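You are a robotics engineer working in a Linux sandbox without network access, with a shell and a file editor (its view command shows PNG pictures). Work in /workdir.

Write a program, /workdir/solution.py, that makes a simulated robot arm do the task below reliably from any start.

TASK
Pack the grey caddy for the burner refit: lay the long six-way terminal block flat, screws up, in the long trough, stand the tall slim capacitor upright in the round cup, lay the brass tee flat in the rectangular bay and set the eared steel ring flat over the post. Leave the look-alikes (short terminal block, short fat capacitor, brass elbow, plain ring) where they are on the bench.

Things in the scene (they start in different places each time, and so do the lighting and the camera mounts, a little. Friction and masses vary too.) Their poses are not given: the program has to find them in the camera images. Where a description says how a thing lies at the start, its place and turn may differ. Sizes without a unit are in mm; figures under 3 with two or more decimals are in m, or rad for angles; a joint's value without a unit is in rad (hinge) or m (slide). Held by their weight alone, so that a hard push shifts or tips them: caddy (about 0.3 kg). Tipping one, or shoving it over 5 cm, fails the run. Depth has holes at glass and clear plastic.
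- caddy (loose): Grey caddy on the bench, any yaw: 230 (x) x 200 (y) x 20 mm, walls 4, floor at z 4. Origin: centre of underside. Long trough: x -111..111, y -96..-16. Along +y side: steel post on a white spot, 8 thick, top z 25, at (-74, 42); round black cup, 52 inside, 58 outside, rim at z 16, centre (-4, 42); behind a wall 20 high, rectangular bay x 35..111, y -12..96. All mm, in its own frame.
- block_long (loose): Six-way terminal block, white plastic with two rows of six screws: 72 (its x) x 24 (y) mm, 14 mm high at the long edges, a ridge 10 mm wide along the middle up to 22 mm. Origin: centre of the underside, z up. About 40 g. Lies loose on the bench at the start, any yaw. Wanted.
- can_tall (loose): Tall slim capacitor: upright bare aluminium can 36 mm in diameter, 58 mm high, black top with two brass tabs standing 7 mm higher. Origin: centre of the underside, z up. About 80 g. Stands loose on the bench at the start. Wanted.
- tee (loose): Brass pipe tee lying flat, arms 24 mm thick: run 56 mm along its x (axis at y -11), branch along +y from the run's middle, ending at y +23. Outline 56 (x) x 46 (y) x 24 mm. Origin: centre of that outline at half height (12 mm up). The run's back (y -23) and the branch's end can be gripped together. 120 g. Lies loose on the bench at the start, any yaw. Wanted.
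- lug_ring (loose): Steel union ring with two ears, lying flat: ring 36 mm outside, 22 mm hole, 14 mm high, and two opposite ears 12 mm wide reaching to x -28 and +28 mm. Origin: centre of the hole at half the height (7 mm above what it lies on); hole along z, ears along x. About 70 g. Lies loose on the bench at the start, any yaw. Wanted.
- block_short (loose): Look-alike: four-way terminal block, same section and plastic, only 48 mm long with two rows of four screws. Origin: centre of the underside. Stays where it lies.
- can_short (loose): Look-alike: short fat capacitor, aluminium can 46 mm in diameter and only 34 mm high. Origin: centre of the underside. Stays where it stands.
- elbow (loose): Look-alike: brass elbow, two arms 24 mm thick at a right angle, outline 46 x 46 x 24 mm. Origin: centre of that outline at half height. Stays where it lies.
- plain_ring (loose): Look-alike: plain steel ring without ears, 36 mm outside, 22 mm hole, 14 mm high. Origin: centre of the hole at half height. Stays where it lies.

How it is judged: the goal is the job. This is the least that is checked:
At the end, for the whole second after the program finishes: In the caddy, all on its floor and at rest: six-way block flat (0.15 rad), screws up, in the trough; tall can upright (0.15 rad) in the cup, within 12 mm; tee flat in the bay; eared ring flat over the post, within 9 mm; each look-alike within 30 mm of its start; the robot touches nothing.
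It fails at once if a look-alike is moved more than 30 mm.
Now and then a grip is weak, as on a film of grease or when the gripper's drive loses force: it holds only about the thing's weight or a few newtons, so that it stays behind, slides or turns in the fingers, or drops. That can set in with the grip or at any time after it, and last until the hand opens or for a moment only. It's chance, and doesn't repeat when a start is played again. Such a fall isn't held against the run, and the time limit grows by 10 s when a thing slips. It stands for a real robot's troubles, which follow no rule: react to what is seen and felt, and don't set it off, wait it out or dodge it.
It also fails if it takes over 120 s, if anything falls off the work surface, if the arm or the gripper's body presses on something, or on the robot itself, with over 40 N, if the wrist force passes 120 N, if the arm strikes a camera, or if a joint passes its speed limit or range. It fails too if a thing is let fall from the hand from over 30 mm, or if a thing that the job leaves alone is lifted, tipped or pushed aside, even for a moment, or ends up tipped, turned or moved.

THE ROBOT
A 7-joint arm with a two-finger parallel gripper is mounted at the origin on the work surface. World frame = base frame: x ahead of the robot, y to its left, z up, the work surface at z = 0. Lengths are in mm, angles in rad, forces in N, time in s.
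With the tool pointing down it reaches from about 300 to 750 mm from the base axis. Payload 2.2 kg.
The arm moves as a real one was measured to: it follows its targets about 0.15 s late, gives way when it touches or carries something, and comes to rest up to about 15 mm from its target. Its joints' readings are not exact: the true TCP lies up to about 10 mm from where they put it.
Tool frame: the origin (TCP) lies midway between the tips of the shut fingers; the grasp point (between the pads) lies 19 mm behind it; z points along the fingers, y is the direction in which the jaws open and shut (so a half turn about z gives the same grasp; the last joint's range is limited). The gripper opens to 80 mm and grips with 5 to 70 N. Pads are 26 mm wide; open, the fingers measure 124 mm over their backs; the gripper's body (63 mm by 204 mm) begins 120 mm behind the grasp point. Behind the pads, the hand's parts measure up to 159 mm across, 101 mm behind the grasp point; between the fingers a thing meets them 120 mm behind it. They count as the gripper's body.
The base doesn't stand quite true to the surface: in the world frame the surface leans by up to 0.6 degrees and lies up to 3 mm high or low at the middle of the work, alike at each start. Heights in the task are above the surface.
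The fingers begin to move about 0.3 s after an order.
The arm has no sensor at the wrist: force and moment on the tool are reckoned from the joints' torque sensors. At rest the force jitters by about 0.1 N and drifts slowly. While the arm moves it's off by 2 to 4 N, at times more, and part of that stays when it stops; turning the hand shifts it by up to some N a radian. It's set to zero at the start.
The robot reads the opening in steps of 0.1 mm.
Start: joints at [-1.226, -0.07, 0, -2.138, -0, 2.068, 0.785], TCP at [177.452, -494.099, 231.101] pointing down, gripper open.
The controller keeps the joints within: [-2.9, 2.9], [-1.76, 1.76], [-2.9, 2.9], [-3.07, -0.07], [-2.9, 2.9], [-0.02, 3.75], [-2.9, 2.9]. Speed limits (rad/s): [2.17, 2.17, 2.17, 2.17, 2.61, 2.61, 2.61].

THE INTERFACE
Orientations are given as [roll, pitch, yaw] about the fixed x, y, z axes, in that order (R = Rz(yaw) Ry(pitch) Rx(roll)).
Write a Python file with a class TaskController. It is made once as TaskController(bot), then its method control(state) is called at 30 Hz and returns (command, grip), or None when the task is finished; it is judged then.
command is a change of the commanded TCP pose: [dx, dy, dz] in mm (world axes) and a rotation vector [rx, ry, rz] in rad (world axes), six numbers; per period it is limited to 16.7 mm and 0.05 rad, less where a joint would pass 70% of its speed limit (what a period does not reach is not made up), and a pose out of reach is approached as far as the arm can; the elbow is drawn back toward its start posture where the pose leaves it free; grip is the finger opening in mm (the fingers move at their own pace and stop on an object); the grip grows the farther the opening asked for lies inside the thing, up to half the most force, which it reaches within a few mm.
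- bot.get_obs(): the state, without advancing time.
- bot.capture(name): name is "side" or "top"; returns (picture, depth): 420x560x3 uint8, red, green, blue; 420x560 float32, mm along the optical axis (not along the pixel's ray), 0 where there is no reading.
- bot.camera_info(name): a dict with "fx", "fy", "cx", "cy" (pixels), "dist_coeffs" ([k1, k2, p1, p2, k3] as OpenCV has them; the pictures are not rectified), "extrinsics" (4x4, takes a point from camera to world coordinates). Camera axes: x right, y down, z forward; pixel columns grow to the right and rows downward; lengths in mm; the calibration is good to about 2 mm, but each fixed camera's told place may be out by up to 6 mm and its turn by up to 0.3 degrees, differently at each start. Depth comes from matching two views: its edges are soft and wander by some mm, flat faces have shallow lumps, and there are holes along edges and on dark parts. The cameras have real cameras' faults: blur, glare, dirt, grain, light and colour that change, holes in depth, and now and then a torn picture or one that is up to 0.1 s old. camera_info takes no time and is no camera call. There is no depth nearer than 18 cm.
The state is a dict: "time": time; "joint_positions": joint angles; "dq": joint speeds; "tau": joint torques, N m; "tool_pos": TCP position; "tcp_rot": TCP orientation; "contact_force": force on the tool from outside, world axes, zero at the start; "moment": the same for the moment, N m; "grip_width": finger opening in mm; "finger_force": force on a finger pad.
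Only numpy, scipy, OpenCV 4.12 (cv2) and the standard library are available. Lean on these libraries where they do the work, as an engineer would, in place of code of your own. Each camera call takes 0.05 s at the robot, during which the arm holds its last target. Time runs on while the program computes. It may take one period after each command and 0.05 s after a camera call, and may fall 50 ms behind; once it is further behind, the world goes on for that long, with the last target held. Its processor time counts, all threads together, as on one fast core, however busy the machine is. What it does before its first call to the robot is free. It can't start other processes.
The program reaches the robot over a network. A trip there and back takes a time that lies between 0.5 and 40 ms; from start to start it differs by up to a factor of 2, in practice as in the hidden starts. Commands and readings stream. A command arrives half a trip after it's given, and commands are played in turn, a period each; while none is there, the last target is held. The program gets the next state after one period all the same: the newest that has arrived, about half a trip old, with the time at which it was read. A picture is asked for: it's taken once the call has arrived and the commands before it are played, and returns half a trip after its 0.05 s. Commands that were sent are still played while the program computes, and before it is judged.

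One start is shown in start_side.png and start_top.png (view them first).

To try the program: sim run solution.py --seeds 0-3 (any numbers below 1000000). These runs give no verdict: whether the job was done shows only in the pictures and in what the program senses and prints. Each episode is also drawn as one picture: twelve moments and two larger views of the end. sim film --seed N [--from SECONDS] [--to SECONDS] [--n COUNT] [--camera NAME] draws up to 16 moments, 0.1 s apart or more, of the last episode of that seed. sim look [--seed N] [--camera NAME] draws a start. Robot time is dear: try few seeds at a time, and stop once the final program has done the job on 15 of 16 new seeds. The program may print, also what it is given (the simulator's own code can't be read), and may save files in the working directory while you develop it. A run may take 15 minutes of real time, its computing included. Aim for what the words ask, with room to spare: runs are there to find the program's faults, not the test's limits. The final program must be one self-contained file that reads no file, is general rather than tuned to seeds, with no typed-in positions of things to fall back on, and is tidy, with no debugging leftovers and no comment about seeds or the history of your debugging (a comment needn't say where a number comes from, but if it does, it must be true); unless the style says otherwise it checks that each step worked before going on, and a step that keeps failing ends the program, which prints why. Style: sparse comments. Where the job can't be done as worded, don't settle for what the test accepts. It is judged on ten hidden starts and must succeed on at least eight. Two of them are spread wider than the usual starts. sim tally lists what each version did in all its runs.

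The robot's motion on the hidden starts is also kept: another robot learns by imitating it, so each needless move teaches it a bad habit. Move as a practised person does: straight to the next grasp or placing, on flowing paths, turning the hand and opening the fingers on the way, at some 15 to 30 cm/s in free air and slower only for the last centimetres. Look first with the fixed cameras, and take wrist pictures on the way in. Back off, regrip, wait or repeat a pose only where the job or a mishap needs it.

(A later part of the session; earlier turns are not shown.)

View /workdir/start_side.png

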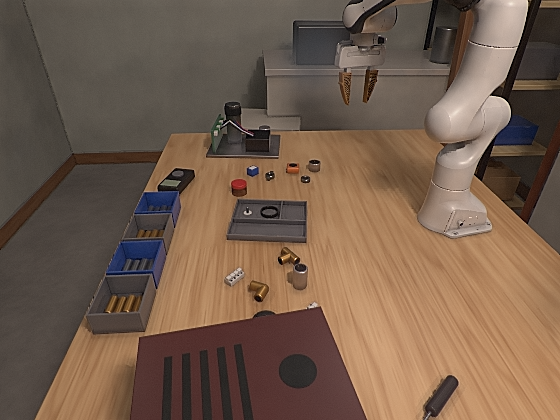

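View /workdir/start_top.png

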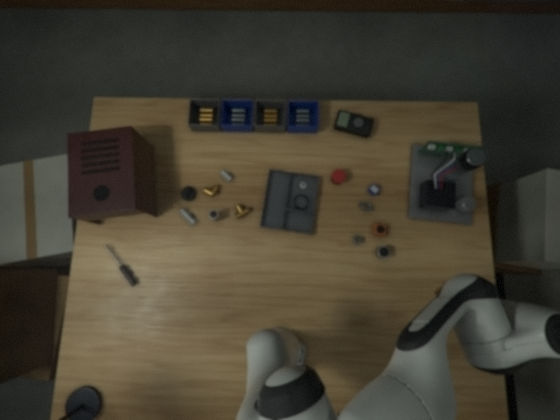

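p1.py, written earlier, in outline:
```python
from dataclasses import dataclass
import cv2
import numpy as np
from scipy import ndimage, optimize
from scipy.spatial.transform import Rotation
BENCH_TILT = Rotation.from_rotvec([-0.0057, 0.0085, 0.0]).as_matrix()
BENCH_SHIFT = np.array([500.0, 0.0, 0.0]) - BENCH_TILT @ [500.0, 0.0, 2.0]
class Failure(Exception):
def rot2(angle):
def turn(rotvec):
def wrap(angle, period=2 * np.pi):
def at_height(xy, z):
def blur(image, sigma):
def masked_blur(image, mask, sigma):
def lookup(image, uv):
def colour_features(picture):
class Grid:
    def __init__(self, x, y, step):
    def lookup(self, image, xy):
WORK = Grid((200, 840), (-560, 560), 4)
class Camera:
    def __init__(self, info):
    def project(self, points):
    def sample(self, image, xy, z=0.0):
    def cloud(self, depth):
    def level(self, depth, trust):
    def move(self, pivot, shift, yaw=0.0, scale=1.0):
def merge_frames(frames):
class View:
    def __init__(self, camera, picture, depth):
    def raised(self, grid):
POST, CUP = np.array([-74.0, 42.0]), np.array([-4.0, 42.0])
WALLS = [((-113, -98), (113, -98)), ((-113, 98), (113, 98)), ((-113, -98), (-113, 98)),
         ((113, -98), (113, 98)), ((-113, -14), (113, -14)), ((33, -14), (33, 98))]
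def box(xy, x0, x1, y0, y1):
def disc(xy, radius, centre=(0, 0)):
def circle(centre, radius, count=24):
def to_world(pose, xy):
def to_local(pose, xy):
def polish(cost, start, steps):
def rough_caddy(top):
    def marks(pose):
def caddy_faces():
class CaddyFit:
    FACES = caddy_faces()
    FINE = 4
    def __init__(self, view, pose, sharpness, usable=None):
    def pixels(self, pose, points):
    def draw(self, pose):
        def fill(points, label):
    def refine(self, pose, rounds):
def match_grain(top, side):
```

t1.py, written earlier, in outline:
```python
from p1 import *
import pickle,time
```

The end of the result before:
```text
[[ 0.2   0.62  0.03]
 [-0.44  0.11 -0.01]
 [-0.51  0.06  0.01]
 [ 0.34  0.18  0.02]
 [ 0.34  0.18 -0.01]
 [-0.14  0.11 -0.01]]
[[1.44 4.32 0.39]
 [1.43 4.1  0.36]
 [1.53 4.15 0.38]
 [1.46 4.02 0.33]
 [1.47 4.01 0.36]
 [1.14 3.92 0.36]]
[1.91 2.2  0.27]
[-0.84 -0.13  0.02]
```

```bash
cd /workdir; export OMP_NUM_THREADS=1 OPENBLAS_NUM_THREADS=1; cat > p2.py <<'E'
from p1 import *
# ---------------------------------------------------------------- the parts

PATCH = Grid((-48, 49), (-48, 49), 3)


def block_shapes(half):
    return lambda p: [box(p, -half, half, -12, 12), box(p, -half, half, -5, 5)]


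def can_shapes(radius):
    return lambda p: [disc(p, radius), disc(p, radius - 5)]


def ring_shapes(reach):
    return lambda p: [(disc(p, 18) | box(p, -reach, reach, -6, 6)) & ~disc(p, 11), disc(p, 11)]


def tee_shapes(p):
    return [box(p, -28, 28, -23, 1) | box(p, -12, 12, -11, 23), box(p, -27, 27, -16, -6), box(p, -5, 5, -6, 22)]


def elbow_shapes(p):
    outline = box(p, -11, 23, -23, 1) | box(p, -23, 1, -11, 23) | disc(p, 12, (-11, -11))
    return [outline, box(p, -11, 22, -16, -6), box(p, -16, -6, -11, 22)]


@dataclass
class Kind:
    family: str
    shapes: callable    # outline first, then inner markings
    level: float        # height at which the outline is seen
    period: float       # the turn after which it looks the same; 0 if round


KINDS = {
    "block_long": Kind("block", block_shapes(36), 14, np.pi),
    "block_short": Kind("block", block_shapes(24), 14, np.pi),
    "can_tall": Kind("can", can_shapes(18), 58, 0),
    "can_short": Kind("can", can_shapes(23), 34, 0),
    "tee": Kind("brass", tee_shapes, 17, 2 * np.pi),
    "elbow": Kind("brass", elbow_shapes, 17, 2 * np.pi),
    "lug_ring": Kind("ring", ring_shapes(28), 12, np.pi),
    "plain_ring": Kind("ring", ring_shapes(0), 12, 0),
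}

# How much brightness, blueness, redness and height count in each family's fit.
CUE_WEIGHTS = {"block": (0.3, 5, 5, 0.03), "can": (3, 3, 3, 0.02), "brass": (5, 5, 0, 0.09), "ring": (1.0, 10, 10, 0.04)}


class Template:
    """A part's blurred shapes. Its score is how much of a patch they explain, colours left free."""

    def __init__(self, kind):
        self.kind, self.weights = kind, np.array(CUE_WEIGHTS[kind.family], np.float32)
        fine = Grid((-49, 50), (-49, 50), 1).xy
        self.yaws = np.arange(0, kind.period - 0.01, np.pi / 18) if kind.period else np.zeros(1)
        self.bases = np.array([self.basis(kind.shapes(fine @ rot2(yaw))) for yaw in self.yaws])

    @staticmethod
    def basis(shapes):
        columns = np.stack([blur(s, 4.5)[1::3, 1::3].ravel() for s in shapes])
        q, r = np.linalg.qr(columns.T)
        return (q * np.sign(np.diag(r))).T

    @staticmethod
    def explained(products):
        """`products` is (..., shape, cue); the inner markings do not count for height."""
        return (products[..., 0, :] ** 2).sum(-1) + (products[..., 1:, :3] ** 2).sum((-1, -2))

    def fit(self, camera, relief, xy, seen_at, reach=12):
        """Best pose and score near `xy`, a blob's place as seen at the height `seen_at`."""
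        level = self.kind.level
        xy = camera.pos[:2] + (xy - camera.pos[:2]) * (camera.pos[2] - level) / (camera.pos[2] - seen_at)
        wide = Grid((-48 - reach, 49 + reach), (-48 - reach, 49 + reach), 3)
        patch = camera.sample(relief, wide.xy + xy, level) * self.weights
        windows = np.lib.stride_tricks.sliding_window_view(patch, PATCH.shape, (0, 1))
        count = windows.shape[0]
        products = windows.reshape(-1, self.bases.shape[-1]) @ self.bases.reshape(-1, self.bases.shape[-1]).T
        score = self.explained(products.reshape(count, count, 4, len(self.yaws), -1).transpose(0, 1, 3, 4, 2))
        i, j, k = np.unravel_index(score.argmax(), score.shape)
        pose = np.r_[xy + np.array([i, j]) * 3 - reach, self.yaws[k]]

        def cost(p):
            patch = camera.sample(relief, to_world(p, PATCH.xy), level) * self.weights
            return -self.explained(self.bases[0] @ patch.reshape(-1, 4))

        pose, best = polish(cost, pose, np.array([2.0, 2.0, 0.08 if self.kind.period else 0.0]))
        return pose, -best


def relief_of(top, caddy):
    """The top view's layers, less those of the bare bench around each pixel."""
    near = (abs(top.points[..., :2] - [520, 0]) < [400, 640]).all(-1) & top.seen
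    bare = near & (abs(blur(top.layers[..., 3], 1.0)) < 6) & ~box(to_local(caddy, top.points[..., :2]), -122, 122, -107, 107)
    for _ in range(2):
        relief = top.layers - masked_blur(top.layers, ndimage.binary_erosion(bare, iterations=2), 7)
        bare &= abs(blur(relief[..., 1] - relief[..., 2], 1.0)) < 0.07
    return relief


def find_blobs(top, relief, caddy):
    """Places (seen at z = 12) of the small things that stand out from the bench."""
    layers = top.camera.sample(relief, WORK.xy, 12.0)
    height = layers[..., 3]
    large = ndimage.binary_opening(height > 8, np.ones((21, 21))) | (height > 85)
    free = ~ndimage.binary_dilation(large, iterations=2) & ~box(to_local(caddy, WORK.xy), -121, 121, -106, 106)
    strength = blur((np.clip(height, -15, 30) / 20 + np.clip(layers[..., 1] - layers[..., 2], 0, 0.4) / 0.4) * free, 3.0)
    peaks = (strength == ndimage.maximum_filter(strength, 11)) & (strength > 0.2)
    return WORK.xy[peaks & box(WORK.xy, 240, 760, -500, 500)], strength[peaks & box(WORK.xy, 240, 760, -500, 500)]


def traits(top, relief, xy):
    """Brightness, blueness, redness and peak height of a blob."""
    patch = top.camera.sample(relief, PATCH.xy + xy, 12.0)
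    core = disc(PATCH.xy, 17)
    return np.r_[patch[core].mean(0)[:3], np.percentile(patch[core][:, 3], 80)]
E
cat > t3.py <<'E'
from t1 import *
from p2 import *
from multiprocessing import Pool
def one(k):
    top,side=setup(k);p0=rough_caddy(top);rel=relief_of(top,p0);B,S=find_blobs(top,rel,p0)
    return [(k,b,s,traits(top,rel,b),top.camera.sample(top.pic,Grid((-48,48),(-48,48),1.5).xy+b,12.)) for b,s in zip(B,S)]
A=Pool(4).map(one,range(36));print([len(a) for a in A])
A=sum(A,[]);X=np.array([a[3] for a in A])
from scipy.cluster.vq import kmeans2
Z=np.c_[X[:,0]/.5,np.tanh(X[:,1]/.25)*2,np.tanh(X[:,2]/.2)*2,X[:,3]/6]
c,l=kmeans2(Z,16,minit='++',seed=1,iter=30);np.set_printoptions(suppress=True,precision=2,linewidth=150)
rows=[]
for j in range(16):
    I=np.where(l==j)[0];print(j,len(I),X[I].min(0),X[I].max(0),np.min([A[i][2] for i in I]).round(2))
    for s in range(0,len(I),30):
        r=np.zeros((64,64*31,3),np.uint8);cv2.putText(r,str(j),(5,40),0,1,(255,255,255))
        for n,i in enumerate(I[s:s+30]): r[:,64*n+64:64*n+128]=np.clip(A[i][4]*140/np.median(A[i][4]),0,255)[...,::-1]
        rows.append(r)
cv2.imwrite('o.png',np.vstack(rows))
E
python3 t3.py
```

View /workdir/o.png

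```text
[15, 13, 14, 14, 13, 13, 13, 14, 13, 12, 13, 12, 12, 13, 12, 12, 12, 12, 15, 12, 12, 13, 12, 13, 13, 12, 13, 14, 12, 13, 13, 15, 13, 14, 14, 14]
0 73 [-0.3   0.13 -0.18 13.84] [ 0.33  0.37 -0.05 21.44] 1.03
1 16 [-0.57  0.13 -0.11 56.15] [ 0.02  0.25 -0.02 61.47] 1.54
2 18 [-0.27 -0.   -0.05  4.6 ] [ 0.11  0.09  0.02 12.62] 0.2
3 13 [-1.03 -0.41  0.18 26.22] [-0.58 -0.11  0.33 29.44] 1.08
4 72 [-0.68 -0.58 -0.04 18.7 ] [ 0.1  -0.07  0.1  26.37] 0.64
5 10 [-1.06 -0.38  0.12 54.36] [-0.58 -0.03  0.29 64.23] 0.83
6 35 [-1.5   0.16 -0.2  13.51] [-0.55  0.41 -0.01 20.09] 1.01
7 31 [-0.35  0.19 -0.15  5.25] [ 0.19  0.31 -0.07 11.  ] 0.77
8 7 [-0.37 -0.    0.06 22.28] [-0.27  0.05  0.12 27.44] 0.96
9 36 [-0.64 -0.26  0.26 40.42] [ 0.27  0.17  1.06 47.01] 1.4
10 36 [-0.91  0.18 -0.19 30.23] [-0.07  0.33  0.03 38.98] 1.6
11 11 [-0.51  0.17 -0.13 54.27] [-0.24  0.26 -0.08 57.56] 1.69
12 37 [-0.08  0.2  -0.19 24.62] [ 0.21  0.54 -0.02 30.45] 1.51
13 15 [-0.68 -0.11  0.13 21.37] [-0.4  -0.    0.25 29.05] 0.9
14 9 [-0.35  0.23 -0.17 57.18] [ 0.08  0.32 -0.1  61.72] 1.98
15 50 [-0.39  0.09 -0.1   5.55] [-0.09  0.21 -0.02 12.6 ] 0.2
```

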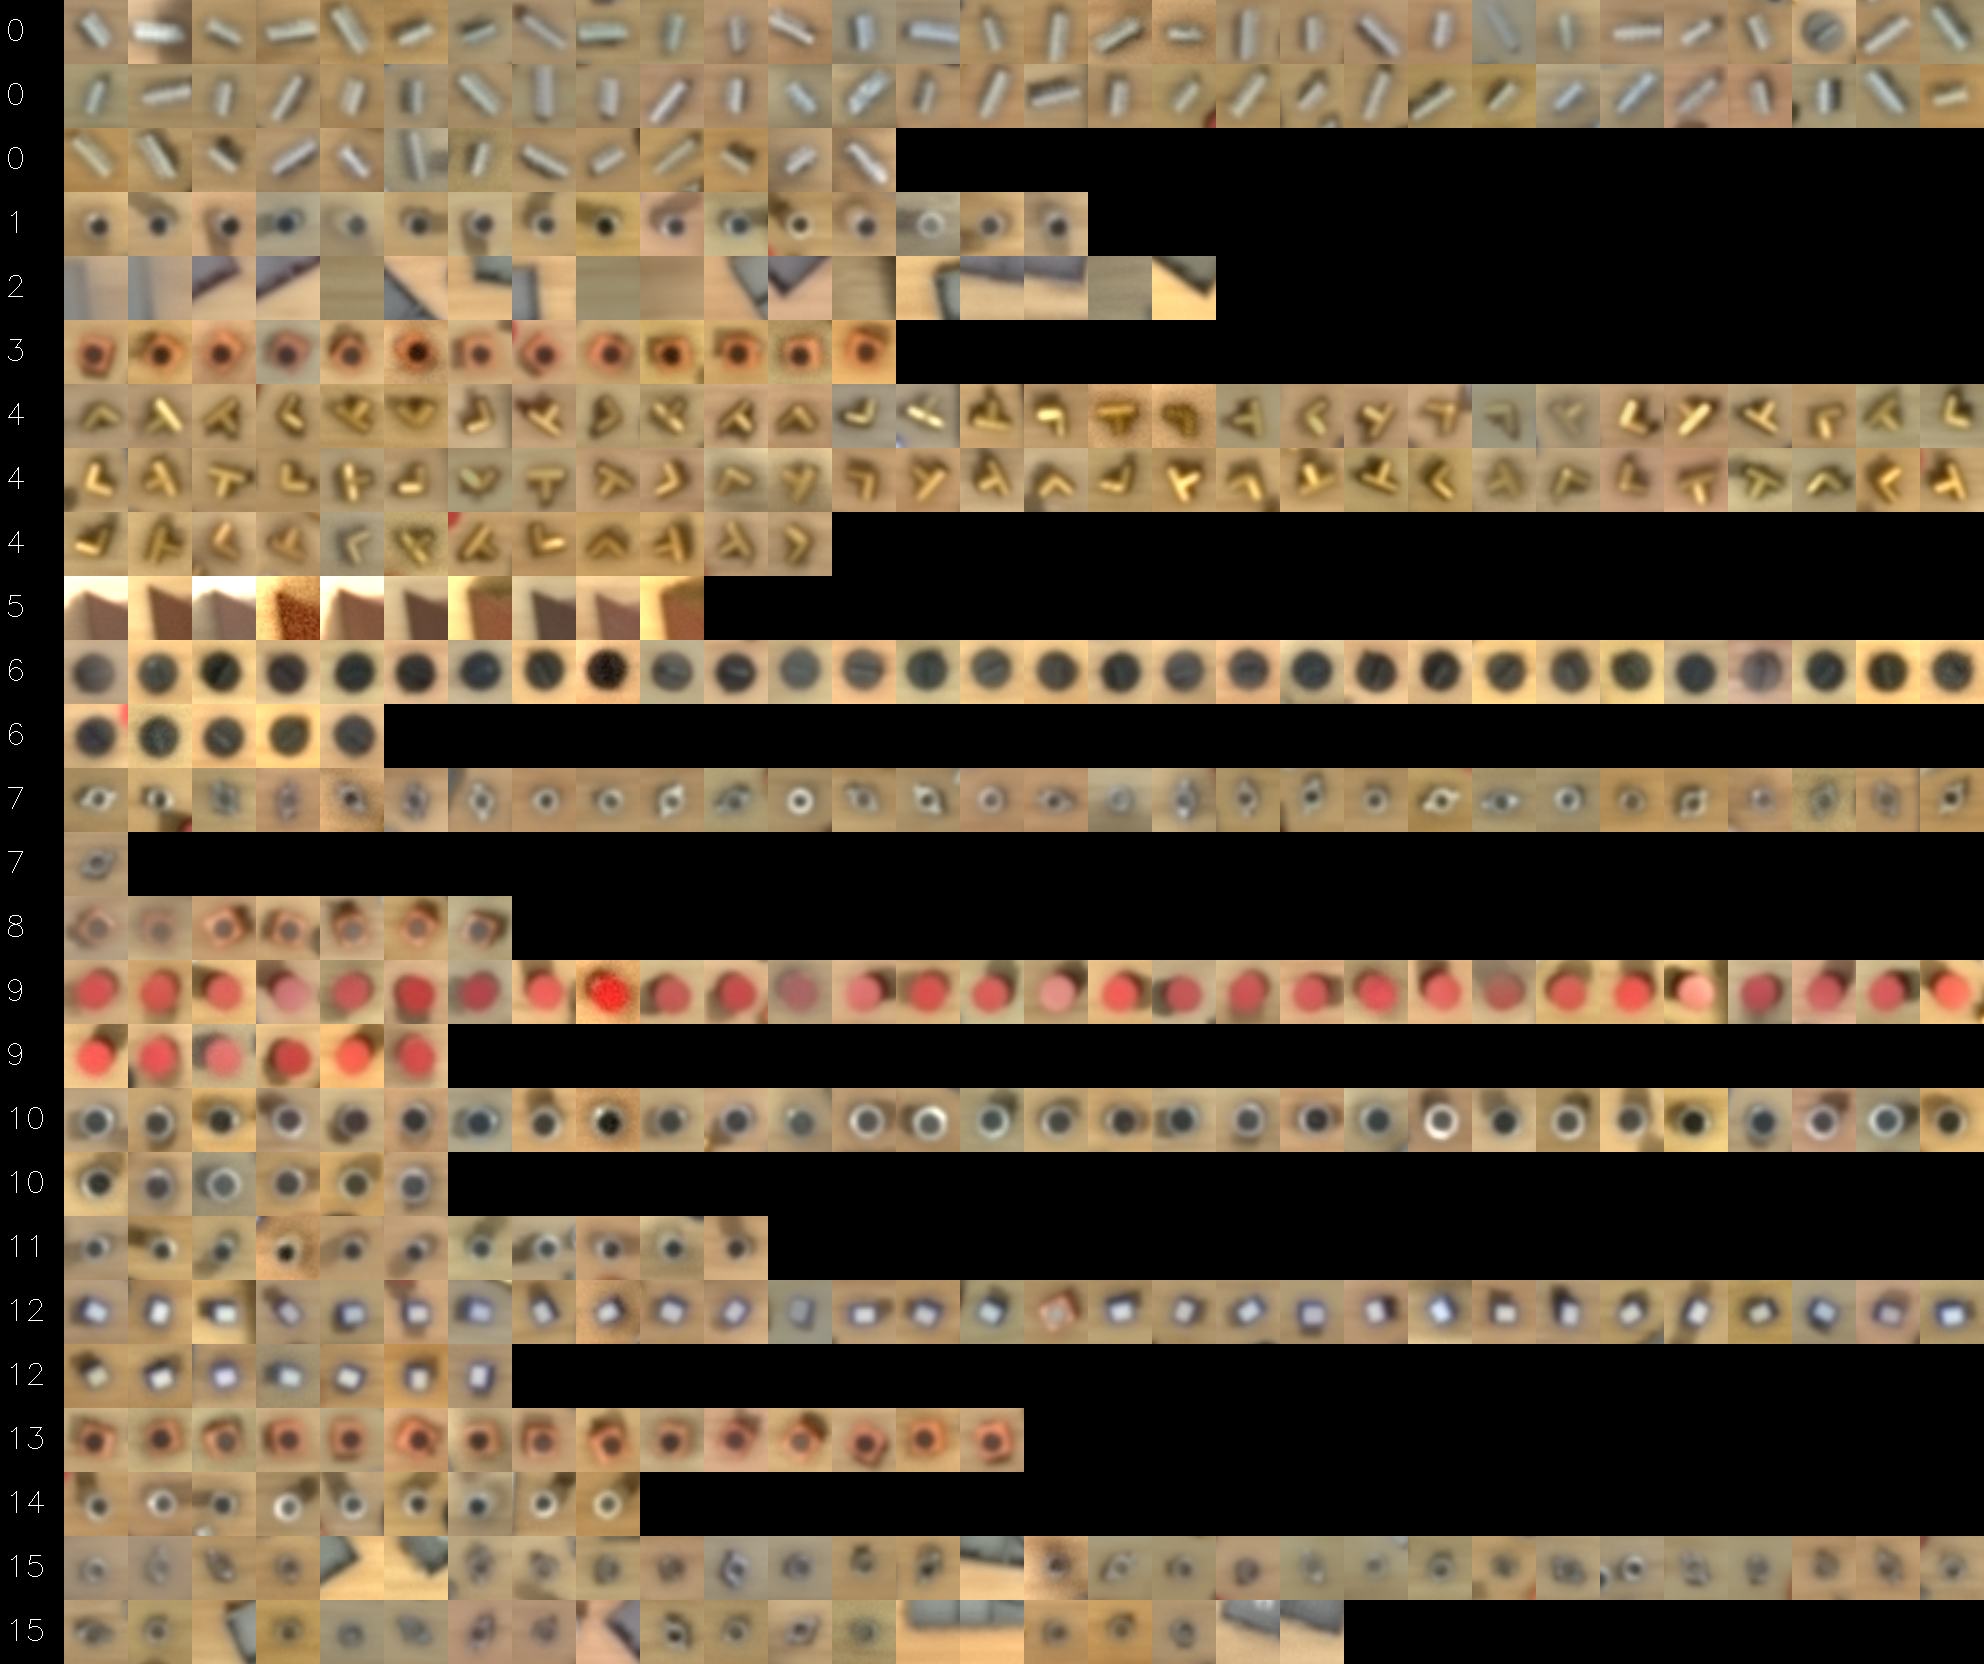

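```bash
cd /workdir; export OMP_NUM_THREADS=1 OPENBLAS_NUM_THREADS=1; python3 - <<'E'
s=open('p2.py').read()
s=s[:s.index('def find_blobs')]+'''def find_blobs(top, relief):
    """Places (as seen at z = 12) of the small things that stand out from the bench."""
    layers = top.camera.sample(relief, WORK.xy, 12.0)
    height = layers[..., 3]
    large = ndimage.binary_opening(height > 8, np.ones((21, 21))) | (height > 85)
    free = ~ndimage.binary_dilation(large, iterations=2)
    strength = blur((np.clip(height, -15, 30) / 20 + np.clip(layers[..., 1] - layers[..., 2], 0, 0.4) / 0.4) * free, 3.0)
    peaks = (strength == ndimage.maximum_filter(strength, 11)) & (strength > 0.25)
    return WORK.xy[peaks & box(WORK.xy, 240, 760, -500, 500)]


def identify(top, relief, templates):
    """The pose of each wanted part and look-alike."""
    blobs = find_blobs(top, relief)
    cost = np.full((len(KINDS), len(blobs)), 100.0)
    poses = {}
    for j, xy in enumerate(blobs):
        core = top.camera.sample(relief, PATCH.xy + xy, 12.0)[disc(PATCH.xy, 17)]
        traits = np.r_[core.mean(0)[:3], np.percentile(core[:, 3], 80)]
        for i, (name, kind) in enumerate(KINDS.items()):
            unlike = (((traits - TRAITS[name][0]) / TRAITS[name][1]) ** 2).sum() / 2
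            if unlike < 15:
                poses[i, j], share = templates[name].fit(top.camera, relief, xy, 12.0)
                cost[i, j] = unlike + 40 * (1 - share)
    rows, columns = optimize.linear_sum_assignment(cost)
    identify.cost = cost
    return {list(KINDS)[i]: poses[i, j] for i, j in zip(rows, columns) if (i, j) in poses}
'''
s=s.replace('''    return relief

''','''    relief[box(to_local(caddy, top.points[..., :2]), -124, 124, -109, 109) & top.seen] = 0
    return relief

''',1)
s=s.replace('''        return pose, -best
''','''        patch = camera.sample(relief, PATCH.xy + pose[:2], level) * self.weights
        return pose, -best / ((patch**2)[disc(PATCH.xy, 42)].sum() + 1e-6)
''')
s=s.replace('''

class Template''','''
# Typical brightness, blueness, redness and height at a thing's middle, and their spread.
BLOCK_TRAITS = ((0.05, 0.25, -0.11, 17.5), (0.2, 0.08, 0.05, 2.5))
BRASS_TRAITS = ((-0.25, -0.25, 0.03, 22.5), (0.25, 0.12, 0.05, 2.5))
RING_TRAITS = ((-0.15, 0.2, -0.08, 8.0), (0.2, 0.07, 0.04, 2.5))
TRAITS = {
    "block_long": BLOCK_TRAITS, "block_short": BLOCK_TRAITS, "tee": BRASS_TRAITS, "elbow": BRASS_TRAITS,
    "lug_ring": RING_TRAITS, "plain_ring": RING_TRAITS,
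    "can_tall": ((-0.3, 0.22, -0.09, 58.0), (0.3, 0.08, 0.06, 4.0)),
    "can_short": ((-0.5, 0.25, -0.1, 34.5), (0.3, 0.08, 0.06, 3.0)),
}


class Template''')
open('p2.py','w').write(s)
E
cat > t4.py <<'E'
from t1 import *
from p2 import *
from multiprocessing import Pool
import sys
TP={n:Template(k) for n,k in KINDS.items()}
def wire(n):
    if n=='block_long': return [at_height([(-36,-12),(36,-12),(36,12),(-36,12),(-36,-12)],14.),at_height([(-36,-5),(36,-5),(36,5),(-36,5),(-36,-5)],22.)]
    if n=='can_tall': return [at_height(circle((0,0),18,12),58.),at_height(circle((0,0),18,12),0.)]
    if n=='lug_ring': return [at_height(circle((0,0),18,12),14.),at_height([(28,6),(28,-6),(-28,-6),(-28,6)],14.)]
    c=circle((0,0),12,10)
    return [np.c_[np.full(10,x),c[:,0]-11,c[:,1]+12] for x in(-28,28)]+[np.c_[c[:,0],np.full(10,23),c[:,1]+12]]
def one(k):
    top,side=setup(k);p0=rough_caddy(top);p1=CaddyFit(top,p0,1.3).refine(p0,5);match_grain(top,side);p2=CaddyFit(side,p1,.8).refine(p1,7)
    side.camera.move(p2[:2],(p1-p2)[:2]*[.4,1])
    t=time.process_time();rel=relief_of(top,p1);P=identify(top,rel,TP);t=time.process_time()-t;C=identify.cost
    r,c=optimize.linear_sum_assignment(C);mar=[]
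    for i in(0,2,4,6):
        D=C.copy();D[i,c[i]]=1000;a,b=optimize.linear_sum_assignment(D);mar.append(D[a,b].sum()-C[r,c].sum())
    T=[]
    for n in('block_long','can_tall','tee','lug_ring'):
      for v in((top,side) if n in('tee','lug_ring') else (side,)):
        p=P[n];q=v.camera.project(at_height(p[:2],30. if n=='can_tall' else 10.));F=np.linalg.norm(v.camera.pos-at_height(p[:2],0.))/v.camera.focal[0]*1.8;M=np.array([[F,0,80-F*q[0]],[0,F,75-F*q[1]]])
        im=cv2.warpAffine(np.clip(v.pic[...,::-1]*120/np.median(v.pic[100:300,150:400]),0,255).astype(np.uint8),M,(160,150),flags=cv2.INTER_CUBIC)
        for W in wire(n):
            for q in v.camera.project(at_height(to_world(p,W[:,:2]),W[:,2])): cv2.circle(im,tuple((M@np.r_[q,1]).round().astype(int).tolist()),1,(0,255,0),-1)
        T.append(im)
    cv2.putText(T[0],str(k),(0,15),0,.6,(255,255,255))
    return (k,round(t,2),C[r,c].round(0),np.round(mar),np.round([P[n][:2] for n in('block_long','can_tall','tee','lug_ring')]).ravel()),np.hstack(T)
if __name__=='__main__':
  np.set_printoptions(suppress=True,precision=1,linewidth=150)
  a,b=int(sys.argv[1]),int(sys.argv[2]);A=Pool(4).map(one,range(a,b))
  for x in A:print(*x[0])
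  for g in range(0,len(A),18):cv2.imwrite(f'o{g//18}.png',np.vstack([np.hstack([A[i][1],A[i+1][1]]) for i in range(g,min(g+18,len(A)-1),2)]))
E
python3 t4.py 0 36
```

View /workdir/o0.png

View /workdir/o1.png

```text
0 0.7 [4. 3. 7. 8. 9. 6. 5. 4.] [11. 34.  2.  6.] [ 597.  405.  414. -288.  605. -170.  498.  340.]
1 0.66 [2. 3. 5. 8. 7. 6. 4. 4.] [10. 95.  6.  7.] [ 502.  296.  440.  214.  405. -201.  303.  323.]
2 0.47 [ 4.  3. 18.  9.  9. 10.  4.  8.] [11. 82.  1.  6.] [ 583. -395.  567.  239.  381. -379.  398.  303.]
3 0.65 [ 1.  2.  8. 18. 10. 10.  4.  6.] [11. 92.  1.  6.] [ 412.  199.  534. -240.  610.  350.  429. -203.]
4 0.52 [ 2.  2. 11. 10.  7.  7.  3.  5.] [12. 89.  4.  3.] [ 535.  353.  584. -203.  564. -290.  558. -403.]
5 0.63 [ 2.  2. 10.  4.  6.  5.  3. 10.] [13. 20.  5.  3.] [ 557. -181.  495.  409.  331. -284.  601.  248.]
6 0.64 [ 2.  3.  7.  6. 12.  7.  3.  4.] [11. 93.  8.  5.] [ 571.  255.  397. -226.  593.  361.  430.  347.]
7 0.55 [ 3.  2. 16. 13. 13. 10.  3.  6.] [13. 84.  2.  7.] [ 596. -326.  577.  301.  613.  206.  484. -428.]
8 0.6 [ 1.  2.  6.  6. 10.  8.  3.  5.] [13. 94.  6.  6.] [ 358.  264.  610. -215.  505. -200.  457. -282.]
9 0.7 [1. 3. 9. 5. 8. 8. 5. 5.] [11. 91.  3.  5.] [ 411. -320.  555. -155.  450.  250.  488.  354.]
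10 0.58 [ 2.  3. 11.  9. 10.  9.  3.  7.] [11. 89.  1.  3.] [ 557.  161.  540. -372.  340.  268.  432. -458.]
11 0.73 [6. 3. 5. 4. 7. 6. 4. 6.] [ 9. 95.  3.  5.] [ 450. -234.  447.  412.  464.  327.  450.  141.]
12 0.68 [ 1.  2. 10. 12. 16. 16.  3.  4.] [14. 90.  1.  6.] [ 287. -309.  540.  306.  584. -317.  446.  249.]
13 0.68 [ 2.  2. 10. 14.  8.  7.  6.  3.] [12. 90.  4.  6.] [ 507. -222.  369. -219.  363.  319.  605.  351.]
14 0.7 [ 1.  2. 10. 16.  5. 13.  3.  2.] [12. 90.  2.  7.] [ 356. -247.  402.  144.  463.  324.  583.  320.]
15 0.79 [ 1.  2. 20.  9.  8. 14.  2.  5.] [13. 80.  2.  7.] [ 354. -288.  553. -204.  530.  427.  598.  382.]
16 0.65 [ 1.  4.  8.  5.  9. 13.  3.  5.] [11. 20.  1.  5.] [ 398. -337.  470.  206.  509. -285.  455. -401.]
17 0.52 [ 2.  3. 19.  7.  9. 11.  3.  7.] [12. 81.  4.  4.] [ 583. -336.  408.  305.  439. -364.  335. -256.]
18 0.69 [ 2.  3. 15.  7.  8.  6.  3.  7.] [11. 85.  5.  5.] [ 426.  384.  342.  315.  511. -344.  407. -295.]
19 0.68 [ 1.  2. 11.  7.  3.  9.  3.  3.] [12. 89.  8.  5.] [ 332. -365.  492.  346.  395.  353.  618. -247.]
20 0.6 [3. 3. 6. 4. 6. 7. 3. 3.] [10. 94.  5.  7.] [ 475.  412.  539.  244.  513. -207.  577. -388.]
21 0.61 [ 3.  2.  9. 15. 11.  4.  4.  7.] [14. 91.  2.  5.] [ 661. -285.  359. -222.  618. -361.  520. -356.]
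22 0.57 [ 1.  2. 15.  5. 11. 12.  4.  3.] [12. 85.  1.  7.] [ 464.  419.  551.  246.  473.  251.  460. -309.]
23 0.6 [ 2.  1. 17. 14.  9. 14.  3.  3.] [15. 83.  1.  6.] [ 501.  128.  556.  229.  396. -311.  462. -439.]
24 0.79 [ 1.  3. 13. 13. 15.  9.  3.  3.] [13. 87.  1.  7.] [ 503. -195.  449.  355.  571.  284.  495. -309.]
25 0.61 [ 1.  3. 12.  9.  9.  8.  4.  3.] [11. 88.  4.  6.] [ 329.  300.  501. -143.  448.  287.  617.  337.]
26 0.6 [2. 2. 7. 5. 4. 6. 3. 4.] [11. 35.  4.  5.] [ 434. -242.  529. -358.  569. -223.  445.  335.]
27 0.65 [ 1.  2. 14. 14.  6.  8.  3.  5.] [12. 86.  3.  5.] [ 459. -302.  440.  397.  625.  238.  383. -465.]
28 0.63 [ 1.  2. 12. 18.  6.  8.  2.  3.] [13. 88.  8.  7.] [521. 278. 410. 243. 428. 325. 346. 379.]
29 0.61 [ 3.  2. 17.  8.  8. 12.  2.  2.] [11. 83.  3.  5.] [ 624. -328.  461.  306.  375.  306.  412.  197.]
30 0.59 [ 2.  3. 17.  7.  6. 12.  4.  4.] [13. 83.  1.  5.] [ 411.  443.  575. -425.  466.  338.  396. -373.]
31 0.6 [1. 3. 7. 6. 6. 7. 2. 4.] [11. 34.  6.  5.] [ 438. -290.  595.  333.  426.  303.  361. -400.]
32 0.61 [ 4.  2. 14. 13.  4.  7.  2.  4.] [10. 15.  6.  5.] [ 406.  291.  416.  358.  583. -327.  513. -252.]
33 0.62 [ 1.  2. 10.  6.  5.  6.  3.  4.] [12. 90.  7.  7.] [ 337.  273.  378. -321.  511.  420.  515. -195.]
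34 0.63 [ 1.  4. 15.  9.  9.  5.  3.  4.] [12. 17.  3.  5.] [ 363. -363.  560. -336.  381. -182.  425. -346.]
35 0.62 [2. 2. 8. 7. 3. 4. 2. 4.] [12. 92.  7.  4.] [ 483.  188.  672.  251.  464. -259.  363. -287.]
```

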